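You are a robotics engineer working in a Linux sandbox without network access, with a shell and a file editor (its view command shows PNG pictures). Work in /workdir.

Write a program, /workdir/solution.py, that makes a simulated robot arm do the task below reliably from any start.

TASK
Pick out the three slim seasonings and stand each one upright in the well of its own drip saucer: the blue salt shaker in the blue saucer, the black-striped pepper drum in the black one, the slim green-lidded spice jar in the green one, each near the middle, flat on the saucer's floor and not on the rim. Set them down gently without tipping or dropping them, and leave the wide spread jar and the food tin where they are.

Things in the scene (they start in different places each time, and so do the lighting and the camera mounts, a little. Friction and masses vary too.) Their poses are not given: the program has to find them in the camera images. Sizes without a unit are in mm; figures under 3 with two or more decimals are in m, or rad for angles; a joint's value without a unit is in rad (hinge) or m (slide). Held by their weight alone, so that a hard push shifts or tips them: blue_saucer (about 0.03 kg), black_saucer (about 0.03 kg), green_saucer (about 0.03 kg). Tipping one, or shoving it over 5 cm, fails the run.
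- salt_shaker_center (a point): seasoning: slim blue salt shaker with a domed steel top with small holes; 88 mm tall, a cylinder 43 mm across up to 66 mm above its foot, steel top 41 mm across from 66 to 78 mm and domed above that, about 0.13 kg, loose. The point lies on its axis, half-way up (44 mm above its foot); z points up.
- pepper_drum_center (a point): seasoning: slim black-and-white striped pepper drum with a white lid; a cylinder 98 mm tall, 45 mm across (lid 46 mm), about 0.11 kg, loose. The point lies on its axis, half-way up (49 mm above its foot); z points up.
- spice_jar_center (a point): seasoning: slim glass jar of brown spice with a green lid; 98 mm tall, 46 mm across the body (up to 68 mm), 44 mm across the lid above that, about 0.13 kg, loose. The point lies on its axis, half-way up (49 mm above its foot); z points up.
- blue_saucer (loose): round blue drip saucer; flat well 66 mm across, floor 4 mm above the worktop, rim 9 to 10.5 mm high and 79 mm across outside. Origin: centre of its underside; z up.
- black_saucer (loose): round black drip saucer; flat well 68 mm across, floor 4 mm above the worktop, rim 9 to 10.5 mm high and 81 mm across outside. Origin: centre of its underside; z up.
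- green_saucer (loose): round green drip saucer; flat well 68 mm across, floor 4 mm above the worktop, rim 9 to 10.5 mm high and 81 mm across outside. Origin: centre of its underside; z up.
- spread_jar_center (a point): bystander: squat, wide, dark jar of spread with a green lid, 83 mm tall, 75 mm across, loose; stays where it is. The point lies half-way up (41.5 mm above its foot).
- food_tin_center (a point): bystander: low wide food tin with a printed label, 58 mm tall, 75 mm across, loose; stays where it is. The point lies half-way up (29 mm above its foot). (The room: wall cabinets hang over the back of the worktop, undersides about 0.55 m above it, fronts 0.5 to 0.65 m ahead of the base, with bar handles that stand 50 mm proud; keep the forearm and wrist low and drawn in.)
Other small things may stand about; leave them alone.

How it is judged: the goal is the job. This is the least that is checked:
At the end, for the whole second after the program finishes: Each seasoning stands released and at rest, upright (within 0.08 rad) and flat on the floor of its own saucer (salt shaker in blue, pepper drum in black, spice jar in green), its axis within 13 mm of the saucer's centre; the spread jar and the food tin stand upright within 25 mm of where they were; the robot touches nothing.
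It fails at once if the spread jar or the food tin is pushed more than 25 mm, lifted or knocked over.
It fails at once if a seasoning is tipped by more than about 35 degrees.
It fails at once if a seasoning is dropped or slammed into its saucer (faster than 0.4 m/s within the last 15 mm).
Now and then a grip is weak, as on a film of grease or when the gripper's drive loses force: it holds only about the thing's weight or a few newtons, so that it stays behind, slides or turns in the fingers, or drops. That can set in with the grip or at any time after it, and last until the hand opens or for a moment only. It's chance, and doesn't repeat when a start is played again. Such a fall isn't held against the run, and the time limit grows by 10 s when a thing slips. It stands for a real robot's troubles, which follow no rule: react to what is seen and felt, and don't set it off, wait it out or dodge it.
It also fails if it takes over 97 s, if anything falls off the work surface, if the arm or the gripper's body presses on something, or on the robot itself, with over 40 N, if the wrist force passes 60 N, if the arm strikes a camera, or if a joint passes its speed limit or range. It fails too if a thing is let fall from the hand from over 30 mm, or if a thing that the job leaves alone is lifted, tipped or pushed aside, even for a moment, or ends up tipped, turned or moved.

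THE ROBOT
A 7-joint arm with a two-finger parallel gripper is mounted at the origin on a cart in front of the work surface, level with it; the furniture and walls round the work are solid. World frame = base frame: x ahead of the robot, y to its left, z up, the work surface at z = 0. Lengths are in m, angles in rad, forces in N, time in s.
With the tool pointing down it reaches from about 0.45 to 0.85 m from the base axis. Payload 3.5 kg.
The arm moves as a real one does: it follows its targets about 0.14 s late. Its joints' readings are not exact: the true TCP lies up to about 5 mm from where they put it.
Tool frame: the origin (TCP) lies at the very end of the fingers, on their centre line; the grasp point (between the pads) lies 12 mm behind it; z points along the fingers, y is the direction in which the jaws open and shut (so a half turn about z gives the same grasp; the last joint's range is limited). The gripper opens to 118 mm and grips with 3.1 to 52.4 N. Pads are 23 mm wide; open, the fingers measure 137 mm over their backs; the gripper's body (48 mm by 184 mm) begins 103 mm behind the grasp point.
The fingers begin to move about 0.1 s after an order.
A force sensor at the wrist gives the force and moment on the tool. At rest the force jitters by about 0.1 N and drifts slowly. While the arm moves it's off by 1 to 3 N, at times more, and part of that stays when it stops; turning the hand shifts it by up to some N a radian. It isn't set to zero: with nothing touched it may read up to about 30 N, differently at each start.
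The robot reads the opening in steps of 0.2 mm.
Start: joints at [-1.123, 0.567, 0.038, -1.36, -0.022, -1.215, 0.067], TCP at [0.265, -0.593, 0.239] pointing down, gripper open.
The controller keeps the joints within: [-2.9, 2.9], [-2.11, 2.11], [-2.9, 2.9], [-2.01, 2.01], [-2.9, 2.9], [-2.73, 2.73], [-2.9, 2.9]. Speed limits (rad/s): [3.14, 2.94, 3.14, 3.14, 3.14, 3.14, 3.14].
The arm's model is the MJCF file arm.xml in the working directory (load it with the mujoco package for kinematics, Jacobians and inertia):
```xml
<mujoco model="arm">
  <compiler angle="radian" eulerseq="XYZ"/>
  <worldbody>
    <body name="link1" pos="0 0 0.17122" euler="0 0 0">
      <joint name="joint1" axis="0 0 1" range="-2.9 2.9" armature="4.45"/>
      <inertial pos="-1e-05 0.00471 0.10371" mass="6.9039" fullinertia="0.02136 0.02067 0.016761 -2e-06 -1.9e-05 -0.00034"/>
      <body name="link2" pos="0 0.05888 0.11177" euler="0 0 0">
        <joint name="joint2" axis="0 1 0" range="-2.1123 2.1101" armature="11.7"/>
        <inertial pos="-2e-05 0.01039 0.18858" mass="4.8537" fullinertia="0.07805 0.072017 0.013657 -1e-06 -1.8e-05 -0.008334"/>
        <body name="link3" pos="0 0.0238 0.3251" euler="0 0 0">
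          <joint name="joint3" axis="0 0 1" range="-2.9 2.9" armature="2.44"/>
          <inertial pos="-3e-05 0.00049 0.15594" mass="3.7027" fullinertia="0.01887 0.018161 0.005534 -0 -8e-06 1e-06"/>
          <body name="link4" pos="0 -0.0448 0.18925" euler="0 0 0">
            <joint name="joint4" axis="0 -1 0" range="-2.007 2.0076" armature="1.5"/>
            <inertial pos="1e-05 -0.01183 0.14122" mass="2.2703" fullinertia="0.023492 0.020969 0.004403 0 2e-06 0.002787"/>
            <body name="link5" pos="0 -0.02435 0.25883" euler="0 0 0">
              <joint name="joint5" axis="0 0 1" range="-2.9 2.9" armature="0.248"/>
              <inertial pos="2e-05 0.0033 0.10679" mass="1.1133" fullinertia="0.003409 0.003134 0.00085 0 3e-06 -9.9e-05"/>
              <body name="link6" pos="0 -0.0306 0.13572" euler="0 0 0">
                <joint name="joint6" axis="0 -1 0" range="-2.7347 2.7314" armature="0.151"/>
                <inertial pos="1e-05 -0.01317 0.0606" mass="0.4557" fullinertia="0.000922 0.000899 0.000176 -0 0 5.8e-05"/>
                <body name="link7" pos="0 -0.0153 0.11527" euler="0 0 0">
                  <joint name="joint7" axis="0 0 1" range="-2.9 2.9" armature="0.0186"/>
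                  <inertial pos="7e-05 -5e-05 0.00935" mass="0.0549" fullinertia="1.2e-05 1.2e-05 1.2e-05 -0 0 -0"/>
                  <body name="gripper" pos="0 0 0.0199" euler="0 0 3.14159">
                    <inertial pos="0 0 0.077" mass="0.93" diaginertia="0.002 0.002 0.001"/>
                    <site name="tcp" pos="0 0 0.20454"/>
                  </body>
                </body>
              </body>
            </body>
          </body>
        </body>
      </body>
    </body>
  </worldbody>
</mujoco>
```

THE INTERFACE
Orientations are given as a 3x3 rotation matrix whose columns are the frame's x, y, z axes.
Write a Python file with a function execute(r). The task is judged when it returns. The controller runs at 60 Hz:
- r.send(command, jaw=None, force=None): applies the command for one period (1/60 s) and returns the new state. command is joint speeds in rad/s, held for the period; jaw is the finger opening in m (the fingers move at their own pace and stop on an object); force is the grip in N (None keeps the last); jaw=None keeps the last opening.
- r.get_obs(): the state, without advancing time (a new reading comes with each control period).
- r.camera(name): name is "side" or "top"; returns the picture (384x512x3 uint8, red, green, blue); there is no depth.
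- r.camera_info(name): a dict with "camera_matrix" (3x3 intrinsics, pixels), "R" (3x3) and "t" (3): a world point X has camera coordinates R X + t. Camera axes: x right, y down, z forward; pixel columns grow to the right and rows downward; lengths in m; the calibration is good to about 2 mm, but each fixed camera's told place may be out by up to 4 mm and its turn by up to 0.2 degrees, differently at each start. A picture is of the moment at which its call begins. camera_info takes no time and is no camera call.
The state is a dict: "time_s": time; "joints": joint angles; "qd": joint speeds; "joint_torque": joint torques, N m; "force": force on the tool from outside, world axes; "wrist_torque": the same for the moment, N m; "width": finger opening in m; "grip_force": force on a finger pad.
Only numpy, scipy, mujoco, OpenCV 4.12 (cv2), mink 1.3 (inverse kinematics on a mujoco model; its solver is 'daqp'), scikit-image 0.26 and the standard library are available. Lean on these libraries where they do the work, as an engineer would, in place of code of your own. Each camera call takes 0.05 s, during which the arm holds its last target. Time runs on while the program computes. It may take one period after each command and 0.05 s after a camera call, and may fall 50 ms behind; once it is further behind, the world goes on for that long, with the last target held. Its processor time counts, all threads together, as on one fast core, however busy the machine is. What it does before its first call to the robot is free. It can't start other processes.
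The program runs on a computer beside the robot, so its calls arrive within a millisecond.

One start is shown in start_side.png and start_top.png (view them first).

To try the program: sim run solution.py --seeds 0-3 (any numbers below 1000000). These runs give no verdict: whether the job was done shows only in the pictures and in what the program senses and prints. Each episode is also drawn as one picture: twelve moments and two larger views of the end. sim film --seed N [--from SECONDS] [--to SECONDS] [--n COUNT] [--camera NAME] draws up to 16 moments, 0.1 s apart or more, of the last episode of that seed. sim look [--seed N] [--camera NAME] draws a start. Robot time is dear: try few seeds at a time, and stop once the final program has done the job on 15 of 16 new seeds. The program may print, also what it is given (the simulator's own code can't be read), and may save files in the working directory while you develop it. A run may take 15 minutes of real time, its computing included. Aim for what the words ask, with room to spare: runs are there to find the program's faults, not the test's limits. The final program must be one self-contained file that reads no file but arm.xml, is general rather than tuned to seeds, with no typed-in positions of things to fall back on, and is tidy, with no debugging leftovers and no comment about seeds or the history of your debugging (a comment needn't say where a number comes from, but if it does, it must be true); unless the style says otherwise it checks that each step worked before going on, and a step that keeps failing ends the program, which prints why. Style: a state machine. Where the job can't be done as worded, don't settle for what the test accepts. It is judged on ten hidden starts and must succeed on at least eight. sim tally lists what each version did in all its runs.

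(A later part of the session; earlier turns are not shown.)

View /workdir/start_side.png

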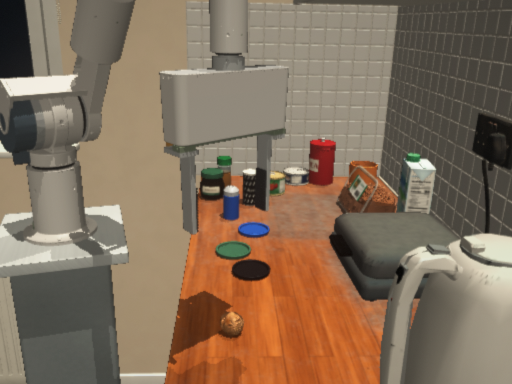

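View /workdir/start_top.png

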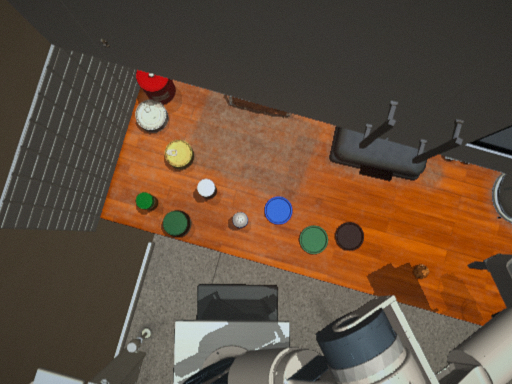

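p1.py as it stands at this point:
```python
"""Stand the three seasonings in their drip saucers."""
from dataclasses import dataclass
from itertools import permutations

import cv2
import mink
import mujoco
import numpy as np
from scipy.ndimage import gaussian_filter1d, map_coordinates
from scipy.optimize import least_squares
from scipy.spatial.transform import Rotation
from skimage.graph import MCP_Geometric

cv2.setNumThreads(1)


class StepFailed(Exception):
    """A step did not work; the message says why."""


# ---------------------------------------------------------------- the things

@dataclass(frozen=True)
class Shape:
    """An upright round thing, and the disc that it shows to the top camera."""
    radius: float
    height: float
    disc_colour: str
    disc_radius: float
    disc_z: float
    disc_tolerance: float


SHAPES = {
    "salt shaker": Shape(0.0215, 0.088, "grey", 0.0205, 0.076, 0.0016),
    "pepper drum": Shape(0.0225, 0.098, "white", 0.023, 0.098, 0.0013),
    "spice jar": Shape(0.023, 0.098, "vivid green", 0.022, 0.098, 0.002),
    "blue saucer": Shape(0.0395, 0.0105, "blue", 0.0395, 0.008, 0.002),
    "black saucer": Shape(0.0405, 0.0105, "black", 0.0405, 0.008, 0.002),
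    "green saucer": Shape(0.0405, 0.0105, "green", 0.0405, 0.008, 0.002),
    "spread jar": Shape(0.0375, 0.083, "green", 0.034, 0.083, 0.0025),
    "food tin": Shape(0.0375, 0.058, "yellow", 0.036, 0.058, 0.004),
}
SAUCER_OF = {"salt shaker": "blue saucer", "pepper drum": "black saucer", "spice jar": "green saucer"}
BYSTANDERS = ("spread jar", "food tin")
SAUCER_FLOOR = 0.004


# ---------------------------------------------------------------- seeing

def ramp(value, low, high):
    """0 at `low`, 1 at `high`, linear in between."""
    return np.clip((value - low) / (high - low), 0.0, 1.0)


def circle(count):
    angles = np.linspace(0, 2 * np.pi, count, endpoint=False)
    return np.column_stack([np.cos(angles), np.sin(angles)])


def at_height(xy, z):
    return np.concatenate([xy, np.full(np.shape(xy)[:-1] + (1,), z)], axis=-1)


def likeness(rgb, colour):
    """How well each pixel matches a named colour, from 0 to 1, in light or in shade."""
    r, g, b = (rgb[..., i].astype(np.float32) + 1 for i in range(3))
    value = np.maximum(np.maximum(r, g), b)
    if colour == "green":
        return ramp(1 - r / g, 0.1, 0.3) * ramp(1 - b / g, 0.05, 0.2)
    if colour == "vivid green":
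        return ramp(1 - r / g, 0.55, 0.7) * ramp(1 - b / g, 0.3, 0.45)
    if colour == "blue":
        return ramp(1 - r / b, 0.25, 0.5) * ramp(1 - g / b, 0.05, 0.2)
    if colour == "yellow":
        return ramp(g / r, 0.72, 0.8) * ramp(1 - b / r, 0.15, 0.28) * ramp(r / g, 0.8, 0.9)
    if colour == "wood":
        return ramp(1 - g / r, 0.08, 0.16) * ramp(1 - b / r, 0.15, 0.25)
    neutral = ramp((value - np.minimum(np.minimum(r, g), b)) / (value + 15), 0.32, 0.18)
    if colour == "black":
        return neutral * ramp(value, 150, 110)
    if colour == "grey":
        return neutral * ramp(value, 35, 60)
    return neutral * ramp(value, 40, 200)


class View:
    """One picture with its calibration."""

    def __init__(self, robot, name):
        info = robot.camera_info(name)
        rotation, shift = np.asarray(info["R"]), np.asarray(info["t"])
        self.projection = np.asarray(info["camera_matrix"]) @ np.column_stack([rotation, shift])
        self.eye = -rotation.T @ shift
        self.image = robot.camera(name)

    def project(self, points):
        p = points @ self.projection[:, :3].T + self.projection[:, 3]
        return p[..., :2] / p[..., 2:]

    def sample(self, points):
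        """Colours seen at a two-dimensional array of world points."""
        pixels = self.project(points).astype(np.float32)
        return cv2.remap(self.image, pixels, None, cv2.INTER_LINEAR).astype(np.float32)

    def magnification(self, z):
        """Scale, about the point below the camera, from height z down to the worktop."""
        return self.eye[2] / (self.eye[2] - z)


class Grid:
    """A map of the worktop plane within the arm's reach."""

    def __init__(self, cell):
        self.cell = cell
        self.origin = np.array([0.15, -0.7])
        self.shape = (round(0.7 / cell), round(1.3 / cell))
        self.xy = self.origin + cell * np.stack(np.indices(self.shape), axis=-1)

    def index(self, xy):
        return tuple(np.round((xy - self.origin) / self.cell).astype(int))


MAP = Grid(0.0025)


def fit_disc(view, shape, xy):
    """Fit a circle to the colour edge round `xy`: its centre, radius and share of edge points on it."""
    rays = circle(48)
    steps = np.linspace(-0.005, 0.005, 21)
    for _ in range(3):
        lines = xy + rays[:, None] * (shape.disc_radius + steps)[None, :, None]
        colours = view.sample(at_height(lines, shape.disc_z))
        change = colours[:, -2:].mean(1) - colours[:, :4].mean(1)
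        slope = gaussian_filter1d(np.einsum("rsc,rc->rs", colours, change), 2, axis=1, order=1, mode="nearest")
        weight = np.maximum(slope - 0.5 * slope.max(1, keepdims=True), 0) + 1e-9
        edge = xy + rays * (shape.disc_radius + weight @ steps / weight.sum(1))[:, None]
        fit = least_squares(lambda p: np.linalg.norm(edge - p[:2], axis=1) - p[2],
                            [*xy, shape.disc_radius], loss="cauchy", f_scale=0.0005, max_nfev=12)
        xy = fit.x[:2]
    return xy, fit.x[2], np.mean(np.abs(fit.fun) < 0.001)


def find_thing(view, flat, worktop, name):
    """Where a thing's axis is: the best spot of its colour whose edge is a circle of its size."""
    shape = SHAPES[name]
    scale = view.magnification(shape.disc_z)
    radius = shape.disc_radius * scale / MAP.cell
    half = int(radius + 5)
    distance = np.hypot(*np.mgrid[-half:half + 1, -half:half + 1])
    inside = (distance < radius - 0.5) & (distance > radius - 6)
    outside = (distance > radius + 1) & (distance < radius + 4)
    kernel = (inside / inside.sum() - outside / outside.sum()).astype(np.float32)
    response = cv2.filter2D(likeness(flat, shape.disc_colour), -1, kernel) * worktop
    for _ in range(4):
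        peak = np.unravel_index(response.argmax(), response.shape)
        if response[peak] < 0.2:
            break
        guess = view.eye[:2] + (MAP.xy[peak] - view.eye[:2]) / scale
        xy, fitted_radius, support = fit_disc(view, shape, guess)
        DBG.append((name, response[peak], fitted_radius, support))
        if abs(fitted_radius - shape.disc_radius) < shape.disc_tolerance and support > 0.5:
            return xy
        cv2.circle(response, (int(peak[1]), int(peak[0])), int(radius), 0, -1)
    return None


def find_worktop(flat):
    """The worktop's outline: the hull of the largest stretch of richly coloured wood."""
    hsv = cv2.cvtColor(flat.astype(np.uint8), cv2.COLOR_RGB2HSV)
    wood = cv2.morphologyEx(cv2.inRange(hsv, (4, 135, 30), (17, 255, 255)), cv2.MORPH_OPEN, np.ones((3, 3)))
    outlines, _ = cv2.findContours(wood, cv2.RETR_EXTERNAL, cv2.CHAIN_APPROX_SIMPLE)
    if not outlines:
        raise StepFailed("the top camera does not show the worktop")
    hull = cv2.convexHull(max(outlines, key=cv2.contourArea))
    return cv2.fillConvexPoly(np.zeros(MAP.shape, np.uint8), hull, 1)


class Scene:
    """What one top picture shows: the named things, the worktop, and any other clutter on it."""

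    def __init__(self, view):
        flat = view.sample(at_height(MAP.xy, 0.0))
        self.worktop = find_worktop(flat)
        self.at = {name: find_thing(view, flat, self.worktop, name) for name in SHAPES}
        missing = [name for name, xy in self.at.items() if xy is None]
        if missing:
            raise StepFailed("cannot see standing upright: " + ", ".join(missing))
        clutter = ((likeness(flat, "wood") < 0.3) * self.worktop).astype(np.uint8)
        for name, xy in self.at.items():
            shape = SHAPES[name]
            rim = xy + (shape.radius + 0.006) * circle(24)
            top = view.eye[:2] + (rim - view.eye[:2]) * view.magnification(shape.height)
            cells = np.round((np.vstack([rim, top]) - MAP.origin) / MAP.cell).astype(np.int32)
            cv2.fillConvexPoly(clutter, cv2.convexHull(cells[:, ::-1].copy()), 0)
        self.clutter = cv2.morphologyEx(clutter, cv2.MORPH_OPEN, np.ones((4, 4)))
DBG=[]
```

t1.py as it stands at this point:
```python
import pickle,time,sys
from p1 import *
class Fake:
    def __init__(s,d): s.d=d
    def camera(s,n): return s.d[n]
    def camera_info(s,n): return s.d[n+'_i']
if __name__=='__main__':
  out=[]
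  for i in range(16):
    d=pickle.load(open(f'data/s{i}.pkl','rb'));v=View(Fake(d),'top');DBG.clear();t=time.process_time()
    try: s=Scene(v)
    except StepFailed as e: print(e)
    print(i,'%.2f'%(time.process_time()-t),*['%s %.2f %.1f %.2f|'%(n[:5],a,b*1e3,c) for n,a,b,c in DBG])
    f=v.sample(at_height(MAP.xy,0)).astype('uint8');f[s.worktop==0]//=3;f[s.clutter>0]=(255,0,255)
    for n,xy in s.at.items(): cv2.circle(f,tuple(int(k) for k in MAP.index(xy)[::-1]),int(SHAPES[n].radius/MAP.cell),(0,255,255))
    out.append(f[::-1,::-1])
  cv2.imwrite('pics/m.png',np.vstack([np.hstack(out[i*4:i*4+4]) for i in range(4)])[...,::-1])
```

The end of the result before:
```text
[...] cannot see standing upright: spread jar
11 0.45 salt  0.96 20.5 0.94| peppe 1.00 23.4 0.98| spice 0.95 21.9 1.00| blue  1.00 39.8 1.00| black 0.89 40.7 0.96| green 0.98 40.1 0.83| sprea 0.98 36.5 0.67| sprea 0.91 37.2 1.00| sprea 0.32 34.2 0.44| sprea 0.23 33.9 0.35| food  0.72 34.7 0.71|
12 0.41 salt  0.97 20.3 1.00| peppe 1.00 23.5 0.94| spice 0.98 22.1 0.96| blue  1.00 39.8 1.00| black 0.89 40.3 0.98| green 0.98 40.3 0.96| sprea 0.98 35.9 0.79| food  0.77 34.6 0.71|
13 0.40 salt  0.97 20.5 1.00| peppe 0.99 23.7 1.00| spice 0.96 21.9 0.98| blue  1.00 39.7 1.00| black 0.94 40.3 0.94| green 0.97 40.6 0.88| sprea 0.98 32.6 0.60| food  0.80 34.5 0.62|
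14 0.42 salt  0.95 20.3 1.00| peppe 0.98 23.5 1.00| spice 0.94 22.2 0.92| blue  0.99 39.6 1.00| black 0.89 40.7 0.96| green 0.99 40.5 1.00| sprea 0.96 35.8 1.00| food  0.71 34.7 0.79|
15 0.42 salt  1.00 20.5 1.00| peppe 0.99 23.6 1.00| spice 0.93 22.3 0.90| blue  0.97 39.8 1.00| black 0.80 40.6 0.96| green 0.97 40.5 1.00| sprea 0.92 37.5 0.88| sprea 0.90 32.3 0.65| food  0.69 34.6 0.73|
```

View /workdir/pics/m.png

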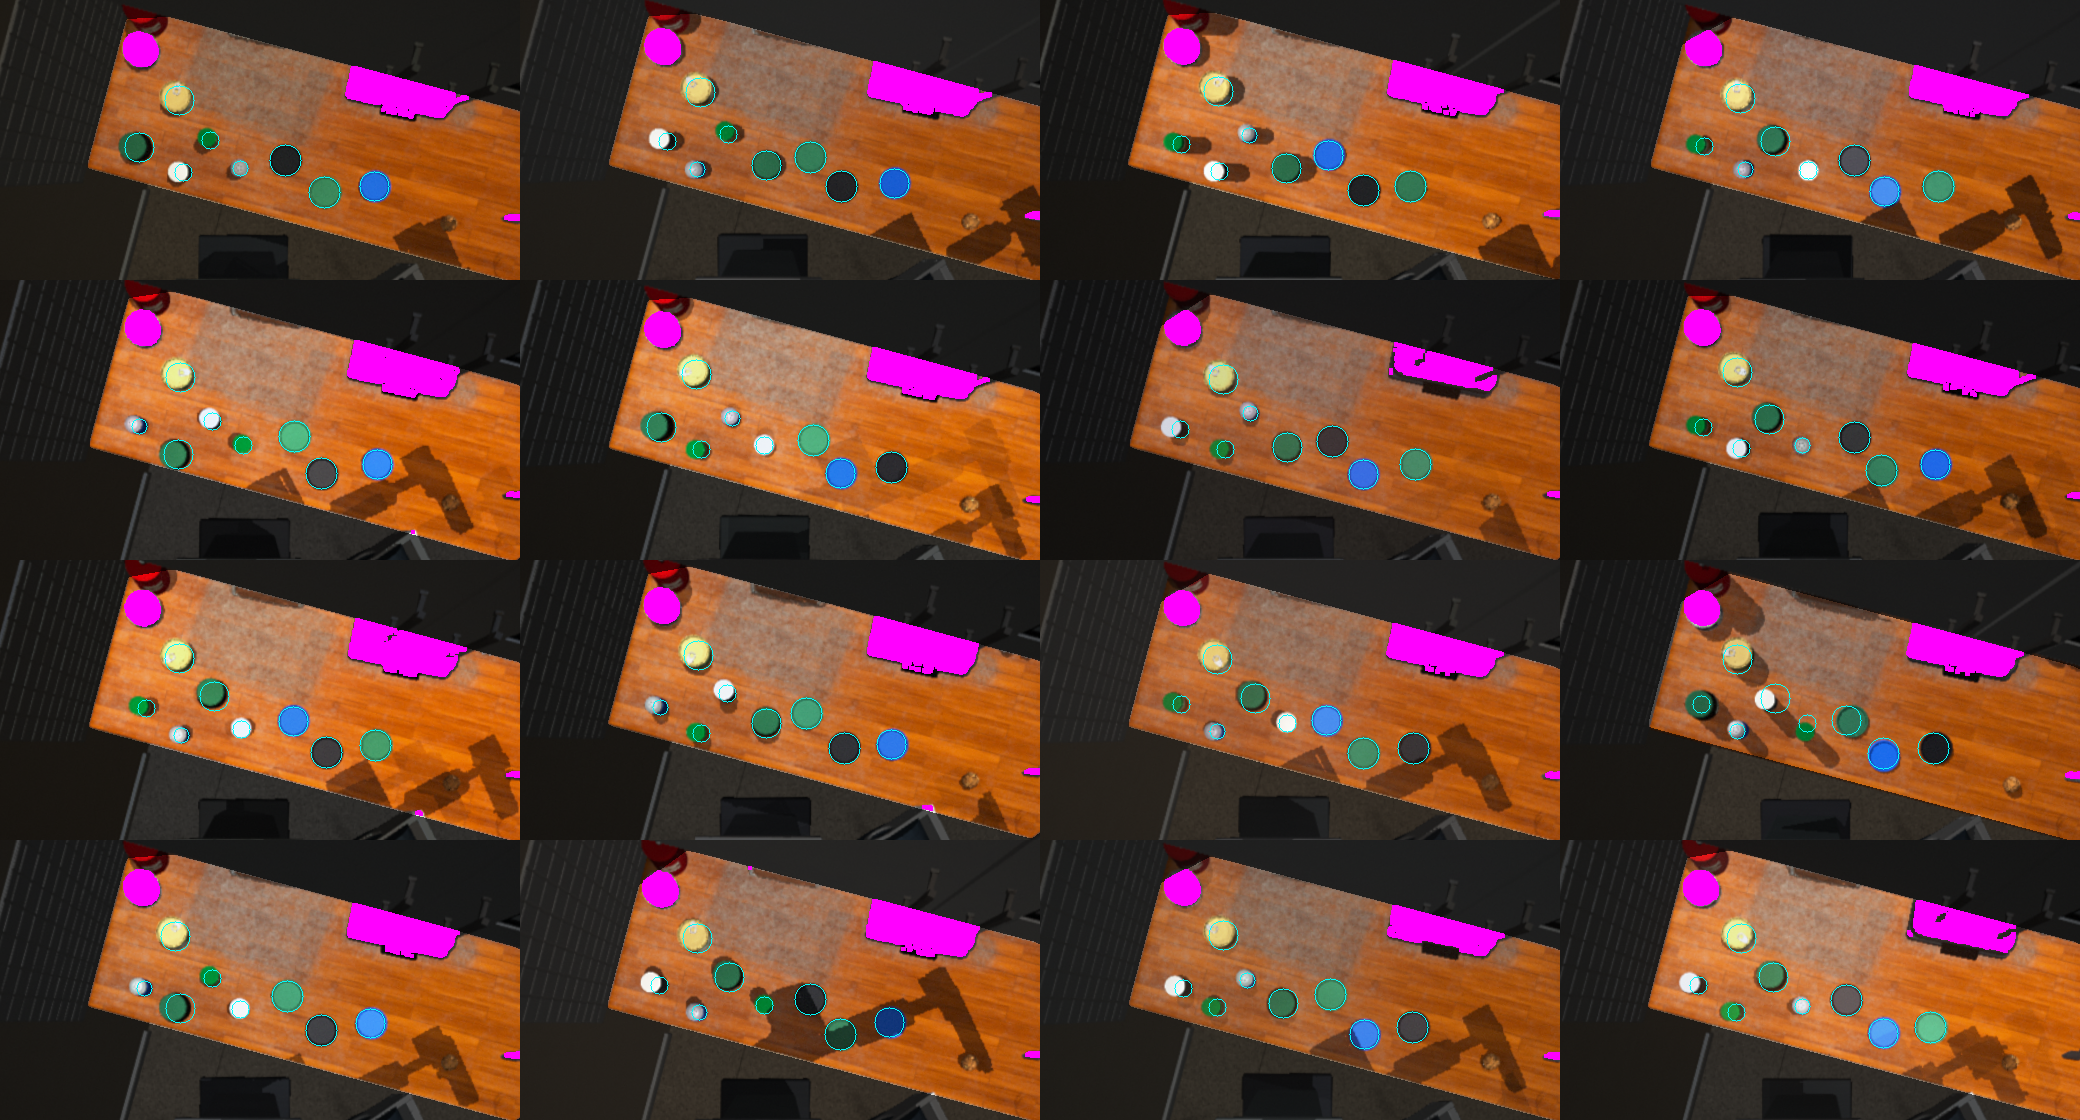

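```bash
cd /workdir; python - <<'E'
s=open('p1.py').read()
s=s.replace('"green", 0.0405, 0.008, 0.002)','"green", 0.0405, 0.008, 0.0013)').replace('"green", 0.034, 0.083, 0.0025)','"green", 0.034, 0.083, 0.004)').replace('"yellow", 0.036,','"yellow", 0.035,').replace('"white", 0.023, 0.098, 0.0013','"white", 0.023, 0.098, 0.0016')
s=s.replace("ramp(1 - g / r, 0.08, 0.16) * ramp(1 - b / r, 0.15, 0.25)","ramp((r - g) / (r + 25), 0.08, 0.16) * ramp((r - b) / (r + 25), 0.15, 0.25)")
s=s.replace('''        self.at = {name: find_thing(view, flat, self.worktop, name) for name in SHAPES}
''','''        self.at = {name: find_thing(view, flat, self.worktop, name) for name in SHAPES if name != "spread jar"}
        elsewhere = self.worktop.copy()
        if self.at["green saucer"] is not None:     # It looks much like the spread jar's lid.
            elsewhere[np.linalg.norm(MAP.xy - self.at["green saucer"], axis=-1) < 0.05] = 0
        self.at["spread jar"] = find_thing(view, flat, elsewhere, "spread jar")
''')
open('p1.py','w').write(s)
E
OMP_NUM_THREADS=1 python t1.py | cut -c1-8,130-
cat > p2.py <<'E'


# ---------------------------------------------------------------- planning

# The things stand too near the base for a vertical hand, so it leans outward about its jaw axis.
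# Leaning ahead and to the right keeps it off the left wall. It keeps this one orientation
# throughout: what it holds stays upright, and the camera's error is the same at pick and place.
LEAN = np.radians(20)
HEADING = np.radians(-28)
HAND = Rotation.from_euler("ZYZ", [HEADING, np.pi + LEAN, np.pi]).as_matrix()
OUTWARD = np.array([np.cos(HEADING), np.sin(HEADING)])
JAW_AXIS = HAND[:2, 1]
WRIST_OFFSET = 0.34 * np.sin(LEAN) * OUTWARD
WRIST_RADII = (0.505, 0.67)     # Between the elbow's limit and the forearm nearing the cabinets.

TCP_FROM_AXIS = -0.007 * OUTWARD    # Puts the middle of the pads on the axis of the thing held.
GRASP_Z = 0.040
TRAVEL_Z = 0.135
CARRY_LIFT = 0.018      # Clears a saucer's rim, yet a thing that slips lands on its foot.
PARK = np.array([0.16, -0.44, 0.17])    # Out of both cameras' view of the work.


def carry_cost(scene, at, name):
    """Cost map for carrying `name` just above the worktop with the other things standing `at`."""
    xy = MAP.xy[::2, ::2]

    def distance_to(mask):
        return cv2.distanceTransform(1 - mask[::2, ::2], cv2.DIST_L2, 5) * 2 * MAP.cell

    gap = distance_to(scene.clutter) - 0.045
    cost = 1 + 20 * ramp(distance_to(1 - scene.worktop), 0.045, 0.015)
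    footprint = [(np.zeros(2), SHAPES[name].radius)]
    footprint += [(side * 0.03 * JAW_AXIS + lean * OUTWARD, 0.013) for side in (-1, 1) for lean in (-0.005, 0.014)]
    for other, centre in at.items():
        if other in SAUCER_OF.values() and other != SAUCER_OF[name]:
            cost += 3 * ramp(np.linalg.norm(xy - centre, axis=-1), 0.07, 0.06)
        elif other not in (name, SAUCER_OF[name]):
            for offset, radius in footprint:
                apart = np.linalg.norm(xy + offset - centre, axis=-1)
                gap = np.minimum(gap, apart - radius - SHAPES[other].radius)
    wrist = np.linalg.norm(xy + WRIST_OFFSET, axis=-1)
    cost += 3 * ramp(wrist, WRIST_RADII[1] - 0.05, WRIST_RADII[1])
    cost += 30 * ramp(gap, 0.035, 0.005) ** 2
    cost[(gap < 0.005) | (wrist < WRIST_RADII[0]) | (wrist > WRIST_RADII[1] + 0.02)] = np.inf
    return cost


def plan_carry(scene, at, name):
    """The cheapest low route from a seasoning to its saucer, and its cost."""
    start, goal = at[name], at[SAUCER_OF[name]]
    cells = [tuple(np.array(MAP.index(xy)) // 2) for xy in (start, goal)]
    search = MCP_Geometric(carry_cost(scene, at, name))
    cost = search.find_costs(cells[:1], cells[1:])[0][cells[1]]
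    if not np.isfinite(cost):
        return None, np.inf
    route = MAP.xy[::2, ::2][tuple(np.array(search.traceback(cells[1])).T)]
    route = gaussian_filter1d(route, 3, axis=0, mode="nearest")
    return np.vstack([start, route[1:-1], goal]), cost


def choose_next(scene, todo):
    """The seasoning to move first so that all the routes are as free as can be, and its route."""
    plans = {}
    totals = {}
    for order in permutations(todo):
        totals[order] = 0
        for i, name in enumerate(order):
            key = name, frozenset(order[:i])
            if key not in plans:
                at = scene.at | {moved: scene.at[SAUCER_OF[moved]] for moved in order[:i]}
                plans[key] = plan_carry(scene, at, name)
            totals[order] += plans[key][1]
    best = min(totals, key=totals.get)
    if not np.isfinite(totals[best]):
        raise StepFailed("there is no free route to the saucers")
    return best[0], plans[best[0], frozenset()][0]


def arc(start, end):
    """A path that swings round the base instead of cutting in towards it."""
    polar = [(np.hypot(p[0], p[1]), np.arctan2(p[1], p[0]), p[2]) for p in (start, end)]
    radius, angle, z = np.linspace(*polar, 40).T
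    return np.column_stack([radius * np.cos(angle), radius * np.sin(angle), z])


# ---------------------------------------------------------------- moving

DT = 1 / 60


class Arm:
    """Cartesian moves of the TCP, with the latest sensor readings."""

    def __init__(self, robot):
        self.robot = robot
        model = mujoco.MjModel.from_xml_path("arm.xml")
        self.task = mink.FrameTask("tcp", "site", position_cost=1.0, orientation_cost=0.5)
        elbow_up = mink.PostureTask(model, cost=[0, 0, 0.01, 0, 0, 0, 0])
        elbow_up.set_target(np.zeros(7))
        self.tasks = [self.task, elbow_up]
        self.limits = [mink.ConfigurationLimit(model),
                       mink.VelocityLimit(model, {f"joint{i}": 1.8 for i in range(1, 8)})]
        self.state = robot.get_obs()
        self.commanded = mink.Configuration(model, np.array(self.state["joints"]))
        self.measured = mink.Configuration(model)
        pose = self.commanded.get_transform_frame_to_world("tcp", "site")
        self.target, self.rotation = pose.translation(), pose.rotation().as_matrix()
        self.jaw, self.grip = None, None

    def tcp(self):
        self.measured.update(np.array(self.state["joints"]))
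        return self.measured.get_transform_frame_to_world("tcp", "site").translation()

    def step(self):
        """One control period towards the present target."""
        self.task.set_target(mink.SE3.from_rotation_and_translation(mink.SO3.from_matrix(self.rotation), self.target))
        speeds = mink.solve_ik(self.commanded, self.tasks, DT, "daqp", damping=1e-4, limits=self.limits)
        self.commanded.integrate_inplace(speeds, DT)
        self.state = self.robot.send(speeds, jaw=self.jaw, force=self.grip)

    def wait(self, seconds):
        """Hold the target; returns the mean force over that time."""
        forces = []
        for _ in range(round(seconds / DT)):
            self.step()
            forces.append(self.state["force"])
        return np.mean(forces, axis=0)

    def follow(self, path, speed, acceleration=0.8, stop=None):
        """Run along a path, turning the hand to HAND; returns False if `stop()` cut it short."""
        path = np.vstack([self.target, path])
        along = np.r_[0, np.cumsum(np.linalg.norm(np.diff(path, axis=0), axis=1))]
        turn = Rotation.from_matrix(self.rotation @ HAND.T).as_rotvec()
        done, now = 0.0, 0.0
        while done < along[-1]:
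            now = min(speed, now + acceleration * DT, np.sqrt(2 * acceleration * (along[-1] - done)))
            done = min(done + now * DT, along[-1])
            self.target = np.array([np.interp(done, along, column) for column in path.T])
            self.rotation = Rotation.from_rotvec(turn * (1 - done / along[-1])).as_matrix() @ HAND
            self.step()
            if stop and stop():
                return False
        return True

    def settle(self):
        """Wait for the arm to come to rest on its target."""
        for _ in range(90):
            self.step()
            if np.abs(self.state["qd"]).max() < 0.006 and np.linalg.norm(self.tcp() - self.target) < 0.002:
                return
        raise StepFailed("the arm did not reach its target")
E
cat > p3a.py <<'E'

def execute(r):
    arm=Arm(r)
    def mark(*a): print('%.2f'%arm.state['time_s'],*a); r.mark(a)
    scene=Scene(View(r,'top')); View(r,'side')
    todo=list(SAUCER_OF)
    while todo:
        name,route=choose_next(scene,todo); todo.remove(name); mark('go',name,scene.at)
        xy=scene.at[name]+TCP_FROM_AXIS
        arm.jaw,arm.grip=0.08,20
        arm.follow(arc(arm.target,[*xy,TRAVEL_Z]),0.5,1.0)
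        arm.wait(.1); mark('down')
        arm.follow([[*xy,GRASP_Z]],0.15); arm.settle(); mark('feel',arm.tcp()-arm.target)
        arm.wait(.2)
        while arm.jaw>0.038:
            arm.jaw-=0.025*DT; arm.step()
        arm.jaw=0; arm.wait(.4); mark('gripped',arm.state['width'],arm.state['grip_force'])
        View(r,'side');View(r,'top')
        arm.follow([[*xy,GRASP_Z+CARRY_LIFT]],0.05); arm.settle(); arm.wait(.2);mark('lifted');View(r,'side')
        n=[0]
        def snap():
            n[0]+=1
            if n[0]%15==0: View(r,'side')
        arm.follow(at_height(route+TCP_FROM_AXIS,GRASP_Z+CARRY_LIFT),0.15,0.4,snap); arm.settle(); f0=arm.wait(.2);mark('over');View(r,'side');View(r,'top')
        xy=arm.target[:2]
        ok=arm.follow([[*xy,GRASP_Z]],0.015,stop=lambda:arm.state['force'][2]-f0[2]>3)
        mark('touch',ok,arm.tcp()[2],arm.target[2]); arm.target[2]=arm.tcp()[2]; arm.wait(.3);View(r,'side')
        arm.jaw=0.068; arm.wait(.5); mark('released')
        arm.follow([[*xy,TRAVEL_Z]],0.2)
        arm.follow(arc(arm.target,PARK),0.5,1.0); arm.wait(.15); mark('parked')
        View(r,'side');scene=Scene(View(r,'top'))
        print({k:np.round(1e3*(scene.at[k]-scene.at[v]),1) for k,v in SAUCER_OF.items() if k not in todo})
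E
cat > log.py <<'E'

import pickle as _p, time as _t
_execute=execute
class _Log:
    def __init__(s,r): s.r=r; s.S=[r.get_obs()]; s.I=[]; s.M=[]; s.info={n:r.camera_info(n) for n in('side','top')}
    def send(s,c,jaw=None,force=None):
        o=s.r.send(c,jaw=jaw,force=force); s.S.append(dict(o,cmd=c,jaw=jaw)); return o
    def get_obs(s): return s.r.get_obs()
    def camera_info(s,n): return s.r.camera_info(n)
    def camera(s,n):
        im=s.r.camera(n); s.I.append((n,len(s.S)-1,im)); return im
    def mark(s,a): s.M.append((len(s.S)-1,a))
def execute(r):
    L=_Log(r)
    try: _execute(L)
    finally:
        f='data/run%d.pkl'%(_t.time()%1e6); print(f)
        _p.dump(dict(S=L.S,I=L.I,M=L.M,info=L.info),open(f,'wb'))
E
cat p1.py p2.py > lib.py; cat > t2.py <<'E'
from lib import *
from t1 import Fake
import pickle,time
out=[]
for i in range(16):
    d=pickle.load(open(f'data/s{i}.pkl','rb'));v=View(Fake(d),'top');s=Scene(v)
    f=v.sample(at_height(MAP.xy,0)).astype('uint8');todo=list(SAUCER_OF);f[s.clutter>0]=(255,0,255)
    for c in [(255,255,255),(0,255,255),(255,255,0)]:
        t=time.process_time();n,rt=choose_next(s,todo);print(n,'%.2f'%(time.process_time()-t),'%.0f'%plan_carry(s,s.at,n)[1],end=' | ');todo.remove(n);s.at[n]=s.at[SAUCER_OF[n]]
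        cv2.polylines(f,[((rt-MAP.origin)/MAP.cell)[:,::-1].astype('int32')],False,c)
    print();out.append(f[::-1,::-1])
cv2.imwrite('pics/m.png',np.vstack([np.hstack(out[i*4:i*4+4]) for i in range(4)])[...,::-1])
E
OMP_NUM_THREADS=1 python t2.py
```

View /workdir/pics/m.png

```text
0 0.46 s0.5 1.00| food  0.71 34.4 0.73| sprea 0.99 32.5 0.83|
1 0.45 s0.3 1.00| food  0.65 34.5 0.65| sprea 0.98 34.1 0.73|
2 0.49 s0.4 1.00| food  0.74 34.6 0.69| sprea 0.99 35.2 0.75|
3 0.47 s0.6 0.96| food  0.71 34.4 0.67| sprea 0.99 36.0 0.94|
4 0.47 s0.3 1.00| food  0.68 34.1 0.77| sprea 0.98 33.9 0.54|
5 0.46 s0.1 1.00| food  0.60 34.8 0.73| sprea 0.97 32.2 0.81|
6 0.47 s0.8 1.00| food  0.64 34.2 0.60| sprea 0.93 35.5 0.94|
7 0.49 s0.4 1.00| food  0.71 34.1 0.75| sprea 0.97 35.7 0.94|
8 0.49 s0.4 1.00| food  0.58 34.9 0.65| sprea 0.98 35.8 0.88|
9 0.48 s0.3 1.00| food  0.61 34.4 0.71| sprea 0.98 35.5 1.00|
10 0.44 40.4 1.00| food  0.74 34.0 0.75| sprea 0.90 36.0 0.92|
11 0.46 40.1 0.83| food  0.62 34.6 0.73| sprea 0.98 36.5 0.67|
12 0.44 40.3 0.96| food  0.69 34.5 0.69| sprea 0.98 35.9 0.79|
13 0.41 40.6 0.88| food  0.75 34.1 0.62| sprea 0.98 32.6 0.60|
14 0.44 40.5 1.00| food  0.61 34.5 0.83| sprea 0.96 35.8 1.00|
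15 0.49 40.5 1.00| food  0.59 37.8 0.52| sprea 0.90 32.3 0.65|
salt shaker 0.56 118 | spice jar 0.18 71 | pepper drum 0.05 53 | 
spice jar 0.58 84 | salt shaker 0.19 257 | pepper drum 0.05 253 | 
salt shaker 0.47 66 | spice jar 0.15 264 | pepper drum 0.04 239 | 
pepper drum 0.45 25 | salt shaker 0.15 346 | spice jar 0.04 471 | 
spice jar 0.50 28 | pepper drum 0.15 70 | salt shaker 0.04 303 | 
pepper drum 0.45 129 | salt shaker 0.13 65 | spice jar 0.03 58 | 
salt shaker 0.53 146 | spice jar 0.18 181 | pepper drum 0.04 115 | 
salt shaker 0.37 142 | pepper drum 0.12 174 | spice jar 0.03 220 | 
pepper drum 0.38 52 | salt shaker 0.17 88 | spice jar 0.04 268 | 
pepper drum 0.45 192 | salt shaker 0.14 255 | spice jar 0.04 123 | 
pepper drum 0.48 124 | salt shaker 0.17 132 | spice jar 0.04 325 | 
pepper drum 0.67 133 | salt shaker 0.21 146 | spice jar 0.05 26 | 
pepper drum 0.60 45 | spice jar 0.19 41 | salt shaker 0.05 399 | 
spice jar 0.62 44 | salt shaker 0.23 202 | pepper drum 0.05 129 | 
salt shaker 0.55 203 | pepper drum 0.19 274 | spice jar 0.05 115 | 
salt shaker 0.43 50 | spice jar 0.14 198 | pepper drum 0.04 126 |
```

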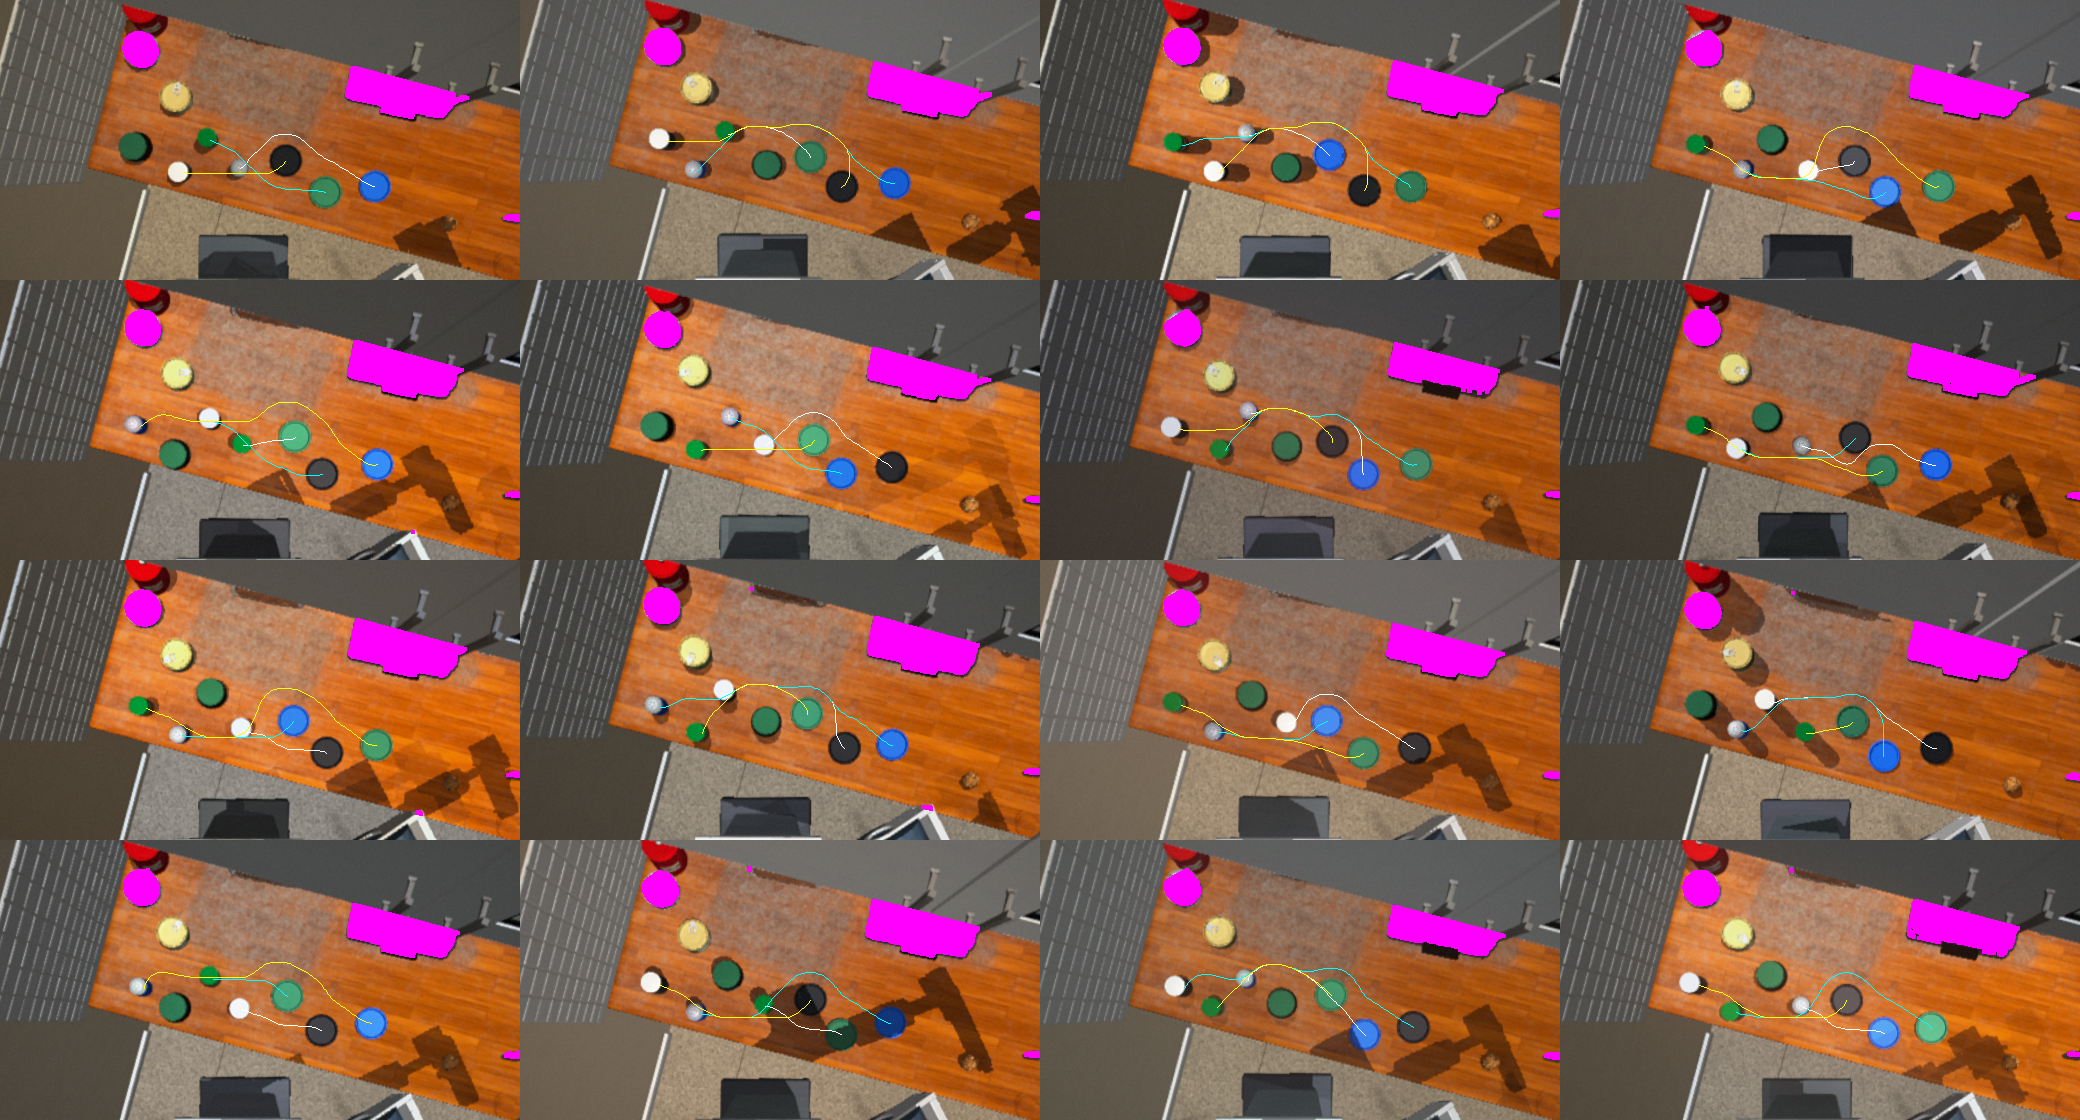

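```bash
cd /workdir; cat p1.py p2.py p3a.py log.py > dev.py; time sim run dev.py --seeds 0-1 | cut -c1-260
```

```text
seed 0: stopped at 1.42 s: the arm or the gripper's body pressed on something with over 40 N (arm wrist1 on wall_glass_c8) (1.42 s, 0.63 s of it while the program computed)
  peaks (forces smoothed over 0.04 s; joint_speed as a share of its limit): {'wrist_N': 8.74, 'joint_speed': 0.24}
  printed:
    0.00 go spice jar {'salt shaker': array([0.42423258, 0.15440534]), 'pepper drum': array([0.49554071, 0.23109698]), 'spice jar': array([0.51372139, 0.07832652]), 'blue saucer': array([ 0.39072425, -0.33669713]), 'black saucer': array([ 0.38250836, -0.204938
    data/run216790.pkl
seed 1: stopped at 1.33 s: the arm or the gripper's body pressed on something with over 40 N (arm wrist1 on wall_glass_c8) (1.33 s, 0.45 s of it while the program computed)
  peaks (forces smoothed over 0.04 s; joint_speed as a share of its limit): {'wrist_N': 10.68, 'joint_speed': 0.25}
  printed:
    0.00 go salt shaker {'salt shaker': array([ 0.42782744, -0.00193704]), 'pepper drum': array([0.41862659, 0.13994222]), 'spice jar': array([0.49841555, 0.07264548]), 'blue saucer': array([ 0.38268825, -0.33731242]), 'black saucer': array([ 0.44689536, -0.11
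    data/run216790.pkl
seed 0 drawn, picture: /workdir/pics/film_18_0.png
seed 1 drawn, picture: /workdir/pics/film_18_1.png
2 run

real	0m21.252s
user	0m0.046s
sys	0m0.009s
```

View /workdir/pics/film_18_0.png

```bash
cd /workdir; python - <<'E'
import pickle,mujoco,mink,numpy as np
np.set_printoptions(precision=3,suppress=True,linewidth=150)
d=pickle.load(open('data/run216790.pkl','rb'));m=mujoco.MjModel.from_xml_path('arm.xml');c=mink.Configuration(m)
for s in d['S'][::4]+d['S'][-1:]:
    c.update(s['joints']);w=c.data.xpos[6];print(round(s['time_s'],2),s['joints'],c.data.site_xpos[0],w,c.data.xpos[5],round(w[:2]@[.97,-.24],3))
E
```

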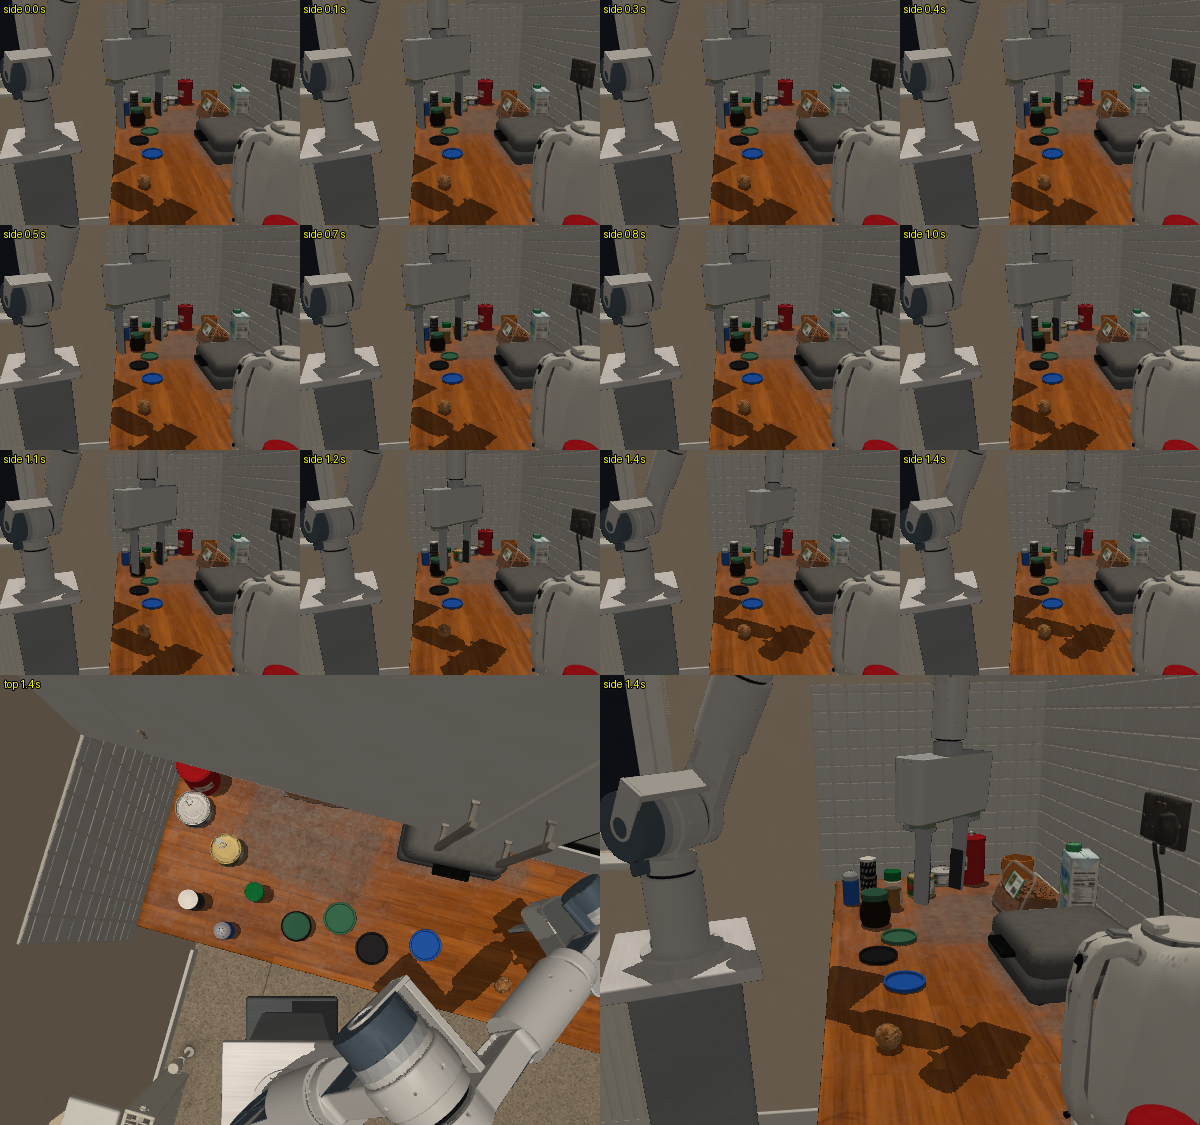

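```text
0.0 [-1.123  0.567  0.039 -1.361 -0.022 -1.215  0.067] [ 0.265 -0.593  0.238] [ 0.279 -0.586  0.577] [ 0.247 -0.46   0.625] 0.411
0.62 [-1.123  0.567  0.038 -1.361 -0.022 -1.215  0.067] [ 0.265 -0.593  0.238] [ 0.279 -0.586  0.577] [ 0.247 -0.46   0.625] 0.411
0.68 [-1.117  0.567  0.03  -1.361 -0.018 -1.215  0.063] [ 0.265 -0.592  0.238] [ 0.279 -0.585  0.578] [ 0.247 -0.459  0.625] 0.411
0.75 [-1.105  0.568  0.015 -1.361 -0.01  -1.215  0.06 ] [ 0.267 -0.59   0.238] [ 0.281 -0.584  0.578] [ 0.249 -0.457  0.625] 0.413
0.82 [-1.089  0.569  0.006 -1.361 -0.007 -1.215  0.06 ] [ 0.272 -0.587  0.238] [ 0.287 -0.58   0.578] [ 0.254 -0.454  0.625] 0.417
0.88 [-1.069  0.569  0.003 -1.361 -0.007 -1.215  0.065] [ 0.282 -0.582  0.238] [ 0.297 -0.575  0.578] [ 0.262 -0.449  0.625] 0.426
0.95 [-1.043  0.569  0.003 -1.369 -0.007 -1.215  0.074] [ 0.295 -0.571  0.235] [ 0.311 -0.566  0.575] [ 0.273 -0.441  0.623] 0.438
1.02 [-1.012  0.569  0.003 -1.381 -0.007 -1.215  0.087] [ 0.309 -0.557  0.231] [ 0.328 -0.554  0.57 ] [ 0.287 -0.431  0.62 ] 0.451
1.08 [-0.974  0.568  0.003 -1.396 -0.007 -1.217  0.102] [ 0.326 -0.538  0.226] [ 0.347 -0.54   0.565] [ 0.302 -0.419  0.617] 0.466
1.15 [-0.929  0.566  0.003 -1.413 -0.007 -1.218  0.119] [ 0.344 -0.516  0.221] [ 0.369 -0.521  0.56 ] [ 0.319 -0.403  0.614] 0.483
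1.22 [-0.88   0.563  0.003 -1.432 -0.007 -1.219  0.138] [ 0.363 -0.491  0.217] [ 0.392 -0.499  0.556] [ 0.336 -0.384  0.611] 0.5
1.28 [-0.828  0.559  0.003 -1.452 -0.007 -1.22   0.157] [ 0.381 -0.464  0.213] [ 0.414 -0.475  0.551] [ 0.353 -0.364  0.609] 0.516
1.32 [-0.802  0.557  0.003 -1.462 -0.007 -1.221  0.166] [ 0.39 -0.45  0.21] [ 0.425 -0.463  0.548] [ 0.362 -0.353  0.607] 0.523
```

```bash
cd /workdir; python - <<'E'
s=open('p2.py').read()
a=s.index('def arc(');b=s.index('# ---------------------------------------------------------------- moving')
s=s[:a]+'''def swing(start, end):
    """A path round the base that draws the wrist in, away from the cabinets, on the way."""
    wrists = [p[:2] + WRIST_OFFSET for p in (start, end)]
    radius, angle = np.linspace(*[(np.hypot(*w), np.arctan2(w[1], w[0])) for w in wrists], 60).T
    from_ends = 0.5 * np.minimum(abs(angle - angle[0]), abs(angle - angle[-1]))
    radius += np.minimum(WRIST_RADII[0] + 0.01 - radius, 0) * (1 - np.exp(-from_ends / 0.05))
    xy = np.column_stack([radius * np.cos(angle), radius * np.sin(angle)]) - WRIST_OFFSET
    return np.column_stack([xy, np.linspace(start[2], end[2], len(xy))])


'''+s[b:]
s=s.replace('TRAVEL_Z = 0.135','TRAVEL_Z = 0.128').replace('[0.16, -0.44, 0.17]','[0.13, -0.43, 0.14]')
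open('p2.py','w').write(s)
s=open('p3a.py').read().replace('arc(','swing(').replace("    todo=list(SAUCER_OF)\n","    todo=list(SAUCER_OF); arm.follow([PARK],0.4,1.0)\n").replace(",scene.at)",",scene.at[name].round(4))");open('p3a.py','w').write(s)
s=open('log.py').read().replace("_t.time()%1e6","_t.time()*1000%1e9");open('log.py','w').write(s)
E
cat p1.py p2.py > lib.py; cat > t3.py <<'E'
from lib import *
from t1 import Fake
import pickle
np.set_printoptions(precision=3,suppress=True,linewidth=150)
m=mujoco.MjModel.from_xml_path('arm.xml');c=mink.Configuration(m)
def clear(q):
    c.update(q);X=c.data.xpos
    P=np.vstack([np.linspace(X[4],X[5],15),np.linspace(X[5],X[6],8),np.linspace(X[6],X[7],4)])
    n=P[:,:2]@[.97,-.24];l=P[:,:2]@[.24,.97];dz=np.maximum(.55-P[:,2],0)
    cab=np.hypot(np.maximum(.6-n,0),dz);h=np.sqrt(np.maximum(.55-n,0)**2+np.maximum(.565-P[:,2],0)**2+np.maximum(l+.075,0)**2)
    return min(cab.min(),h.min())
class R:
    def __init__(s): s.q=np.array([-1.123,0.567,0.038,-1.36,-0.022,-1.215,0.067]);s.L=[]
    def get_obs(s): return dict(joints=s.q.copy(),qd=np.zeros(7))
    def send(s,v,jaw,force): s.q+=v/60;s.L.append((clear(s.q),-s.q[3],np.abs(v).max(),np.linalg.norm(arm.commanded.get_transform_frame_to_world('tcp','site').translation()-arm.target)));return s.get_obs()
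if __name__=='__main__':
 print('hit',clear(np.array([-0.802,0.557,0.003,-1.462,-0.007,-1.221,0.166])))
 for i in (0,1,3,4,8):
  r=R();arm=Arm(r);s=Scene(View(Fake(pickle.load(open(f'data/s{i}.pkl','rb'))),'top'));todo=list(SAUCER_OF)
  def go(t,p,v,a=1):
    arm.follow(p,v,a);L=np.array(r.L);r.L=[];print(t,'%.0f/%.2f/%.1f/%.1f'%(L[:,0].min()*1e3,L[:,1].max(),L[:,2].max(),L[:,3].max()*1e3),end=' ')
  go('park',[PARK],.4)
  while todo:
    n,rt=choose_next(s,todo);todo.remove(n);xy=s.at[n]+TCP_FROM_AXIS
    go('go',swing(arm.target,np.r_[xy,TRAVEL_Z]),.5);go('dn',[[*xy,GRASP_Z]],.15);arm.follow([[*xy,GRASP_Z+CARRY_LIFT]],.1)
    go('carry',at_height(rt+TCP_FROM_AXIS,GRASP_Z+CARRY_LIFT),.15);go('up',[[*arm.target[:2],TRAVEL_Z]],.2);go('back',swing(arm.target,PARK),.5);s.at[n]=s.at[SAUCER_OF[n]];print()
E
python t3.py
```

```text
hit 0.031315811921323766
park 139/1.85/0.9/0.1 go 107/1.90/1.0/0.1 dn 128/1.90/0.3/0.0 carry 86/1.90/0.4/0.0 up 76/1.66/0.4/0.0 back 76/1.88/1.0/0.1 
go 96/1.90/1.0/0.1 dn 97/1.70/0.3/0.0 carry 128/1.97/0.3/0.0 up 103/1.89/0.4/0.0 back 103/1.90/1.0/0.1 
go 107/1.90/1.0/0.1 dn 161/1.90/0.3/0.0 carry 131/1.93/0.4/0.0 up 96/1.78/0.4/0.0 back 96/1.89/1.0/0.1 
park 139/1.85/0.9/0.1 go 89/1.90/1.0/0.1 dn 89/1.65/0.3/0.0 carry 102/1.75/0.3/0.0 up 89/1.75/0.4/0.0 back 89/1.89/1.0/0.1 
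go 107/1.90/1.0/0.1 dn 160/1.87/0.3/0.0 carry 78/1.87/0.3/0.0 up 72/1.64/0.4/0.0 back 72/1.88/1.0/0.1 
go 107/1.90/1.0/0.1 dn 125/1.62/0.3/0.0 carry 78/1.86/0.4/0.0 up 95/1.86/0.4/0.0 back 95/1.90/1.0/0.1 
park 139/1.85/0.9/0.1 go 108/1.90/1.0/0.1 dn 128/1.91/0.3/0.0 carry 123/1.91/0.3/0.0 up 92/1.77/0.4/0.0 back 91/1.89/1.0/0.1 
go 107/1.90/1.0/0.1 dn 156/1.88/0.3/0.0 carry 128/1.98/0.4/0.0 up 102/1.88/0.4/0.0 back 102/1.90/1.0/0.1 
go 107/1.90/1.0/0.1 dn 134/1.65/0.3/0.0 carry 78/1.95/0.4/0.0 up 75/1.64/0.4/0.0 back 75/1.88/1.0/0.1 
park 139/1.85/0.9/0.1 go 107/1.90/1.0/0.1 dn 122/1.87/0.3/0.0 carry 120/1.87/0.3/0.0 up 87/1.74/0.4/0.0 back 87/1.89/1.0/0.1 
go 97/1.90/1.0/0.1 dn 97/1.71/0.3/0.0 carry 132/1.97/0.3/0.0 up 107/1.91/0.5/0.0 back 107/1.90/1.0/0.1 
go 107/1.90/1.0/0.1 dn 135/1.64/0.3/0.0 carry 75/1.70/0.4/0.0 up 73/1.63/0.4/0.0 back 73/1.88/1.0/0.1 
park 139/1.85/0.9/0.1 go 107/1.90/1.0/0.1 dn 129/1.90/0.3/0.0 carry 128/1.96/0.3/0.0 up 103/1.88/0.4/0.0 back 103/1.90/1.0/0.1 
go 107/1.90/1.0/0.1 dn 168/1.91/0.3/0.0 carry 124/1.95/0.4/0.0 up 94/1.77/0.4/0.0 back 92/1.89/1.0/0.1 
go 107/1.90/1.0/0.1 dn 136/1.67/0.3/0.0 carry 79/1.95/0.4/0.0 up 74/1.64/0.4/0.0 back 74/1.88/1.0/0.1
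```

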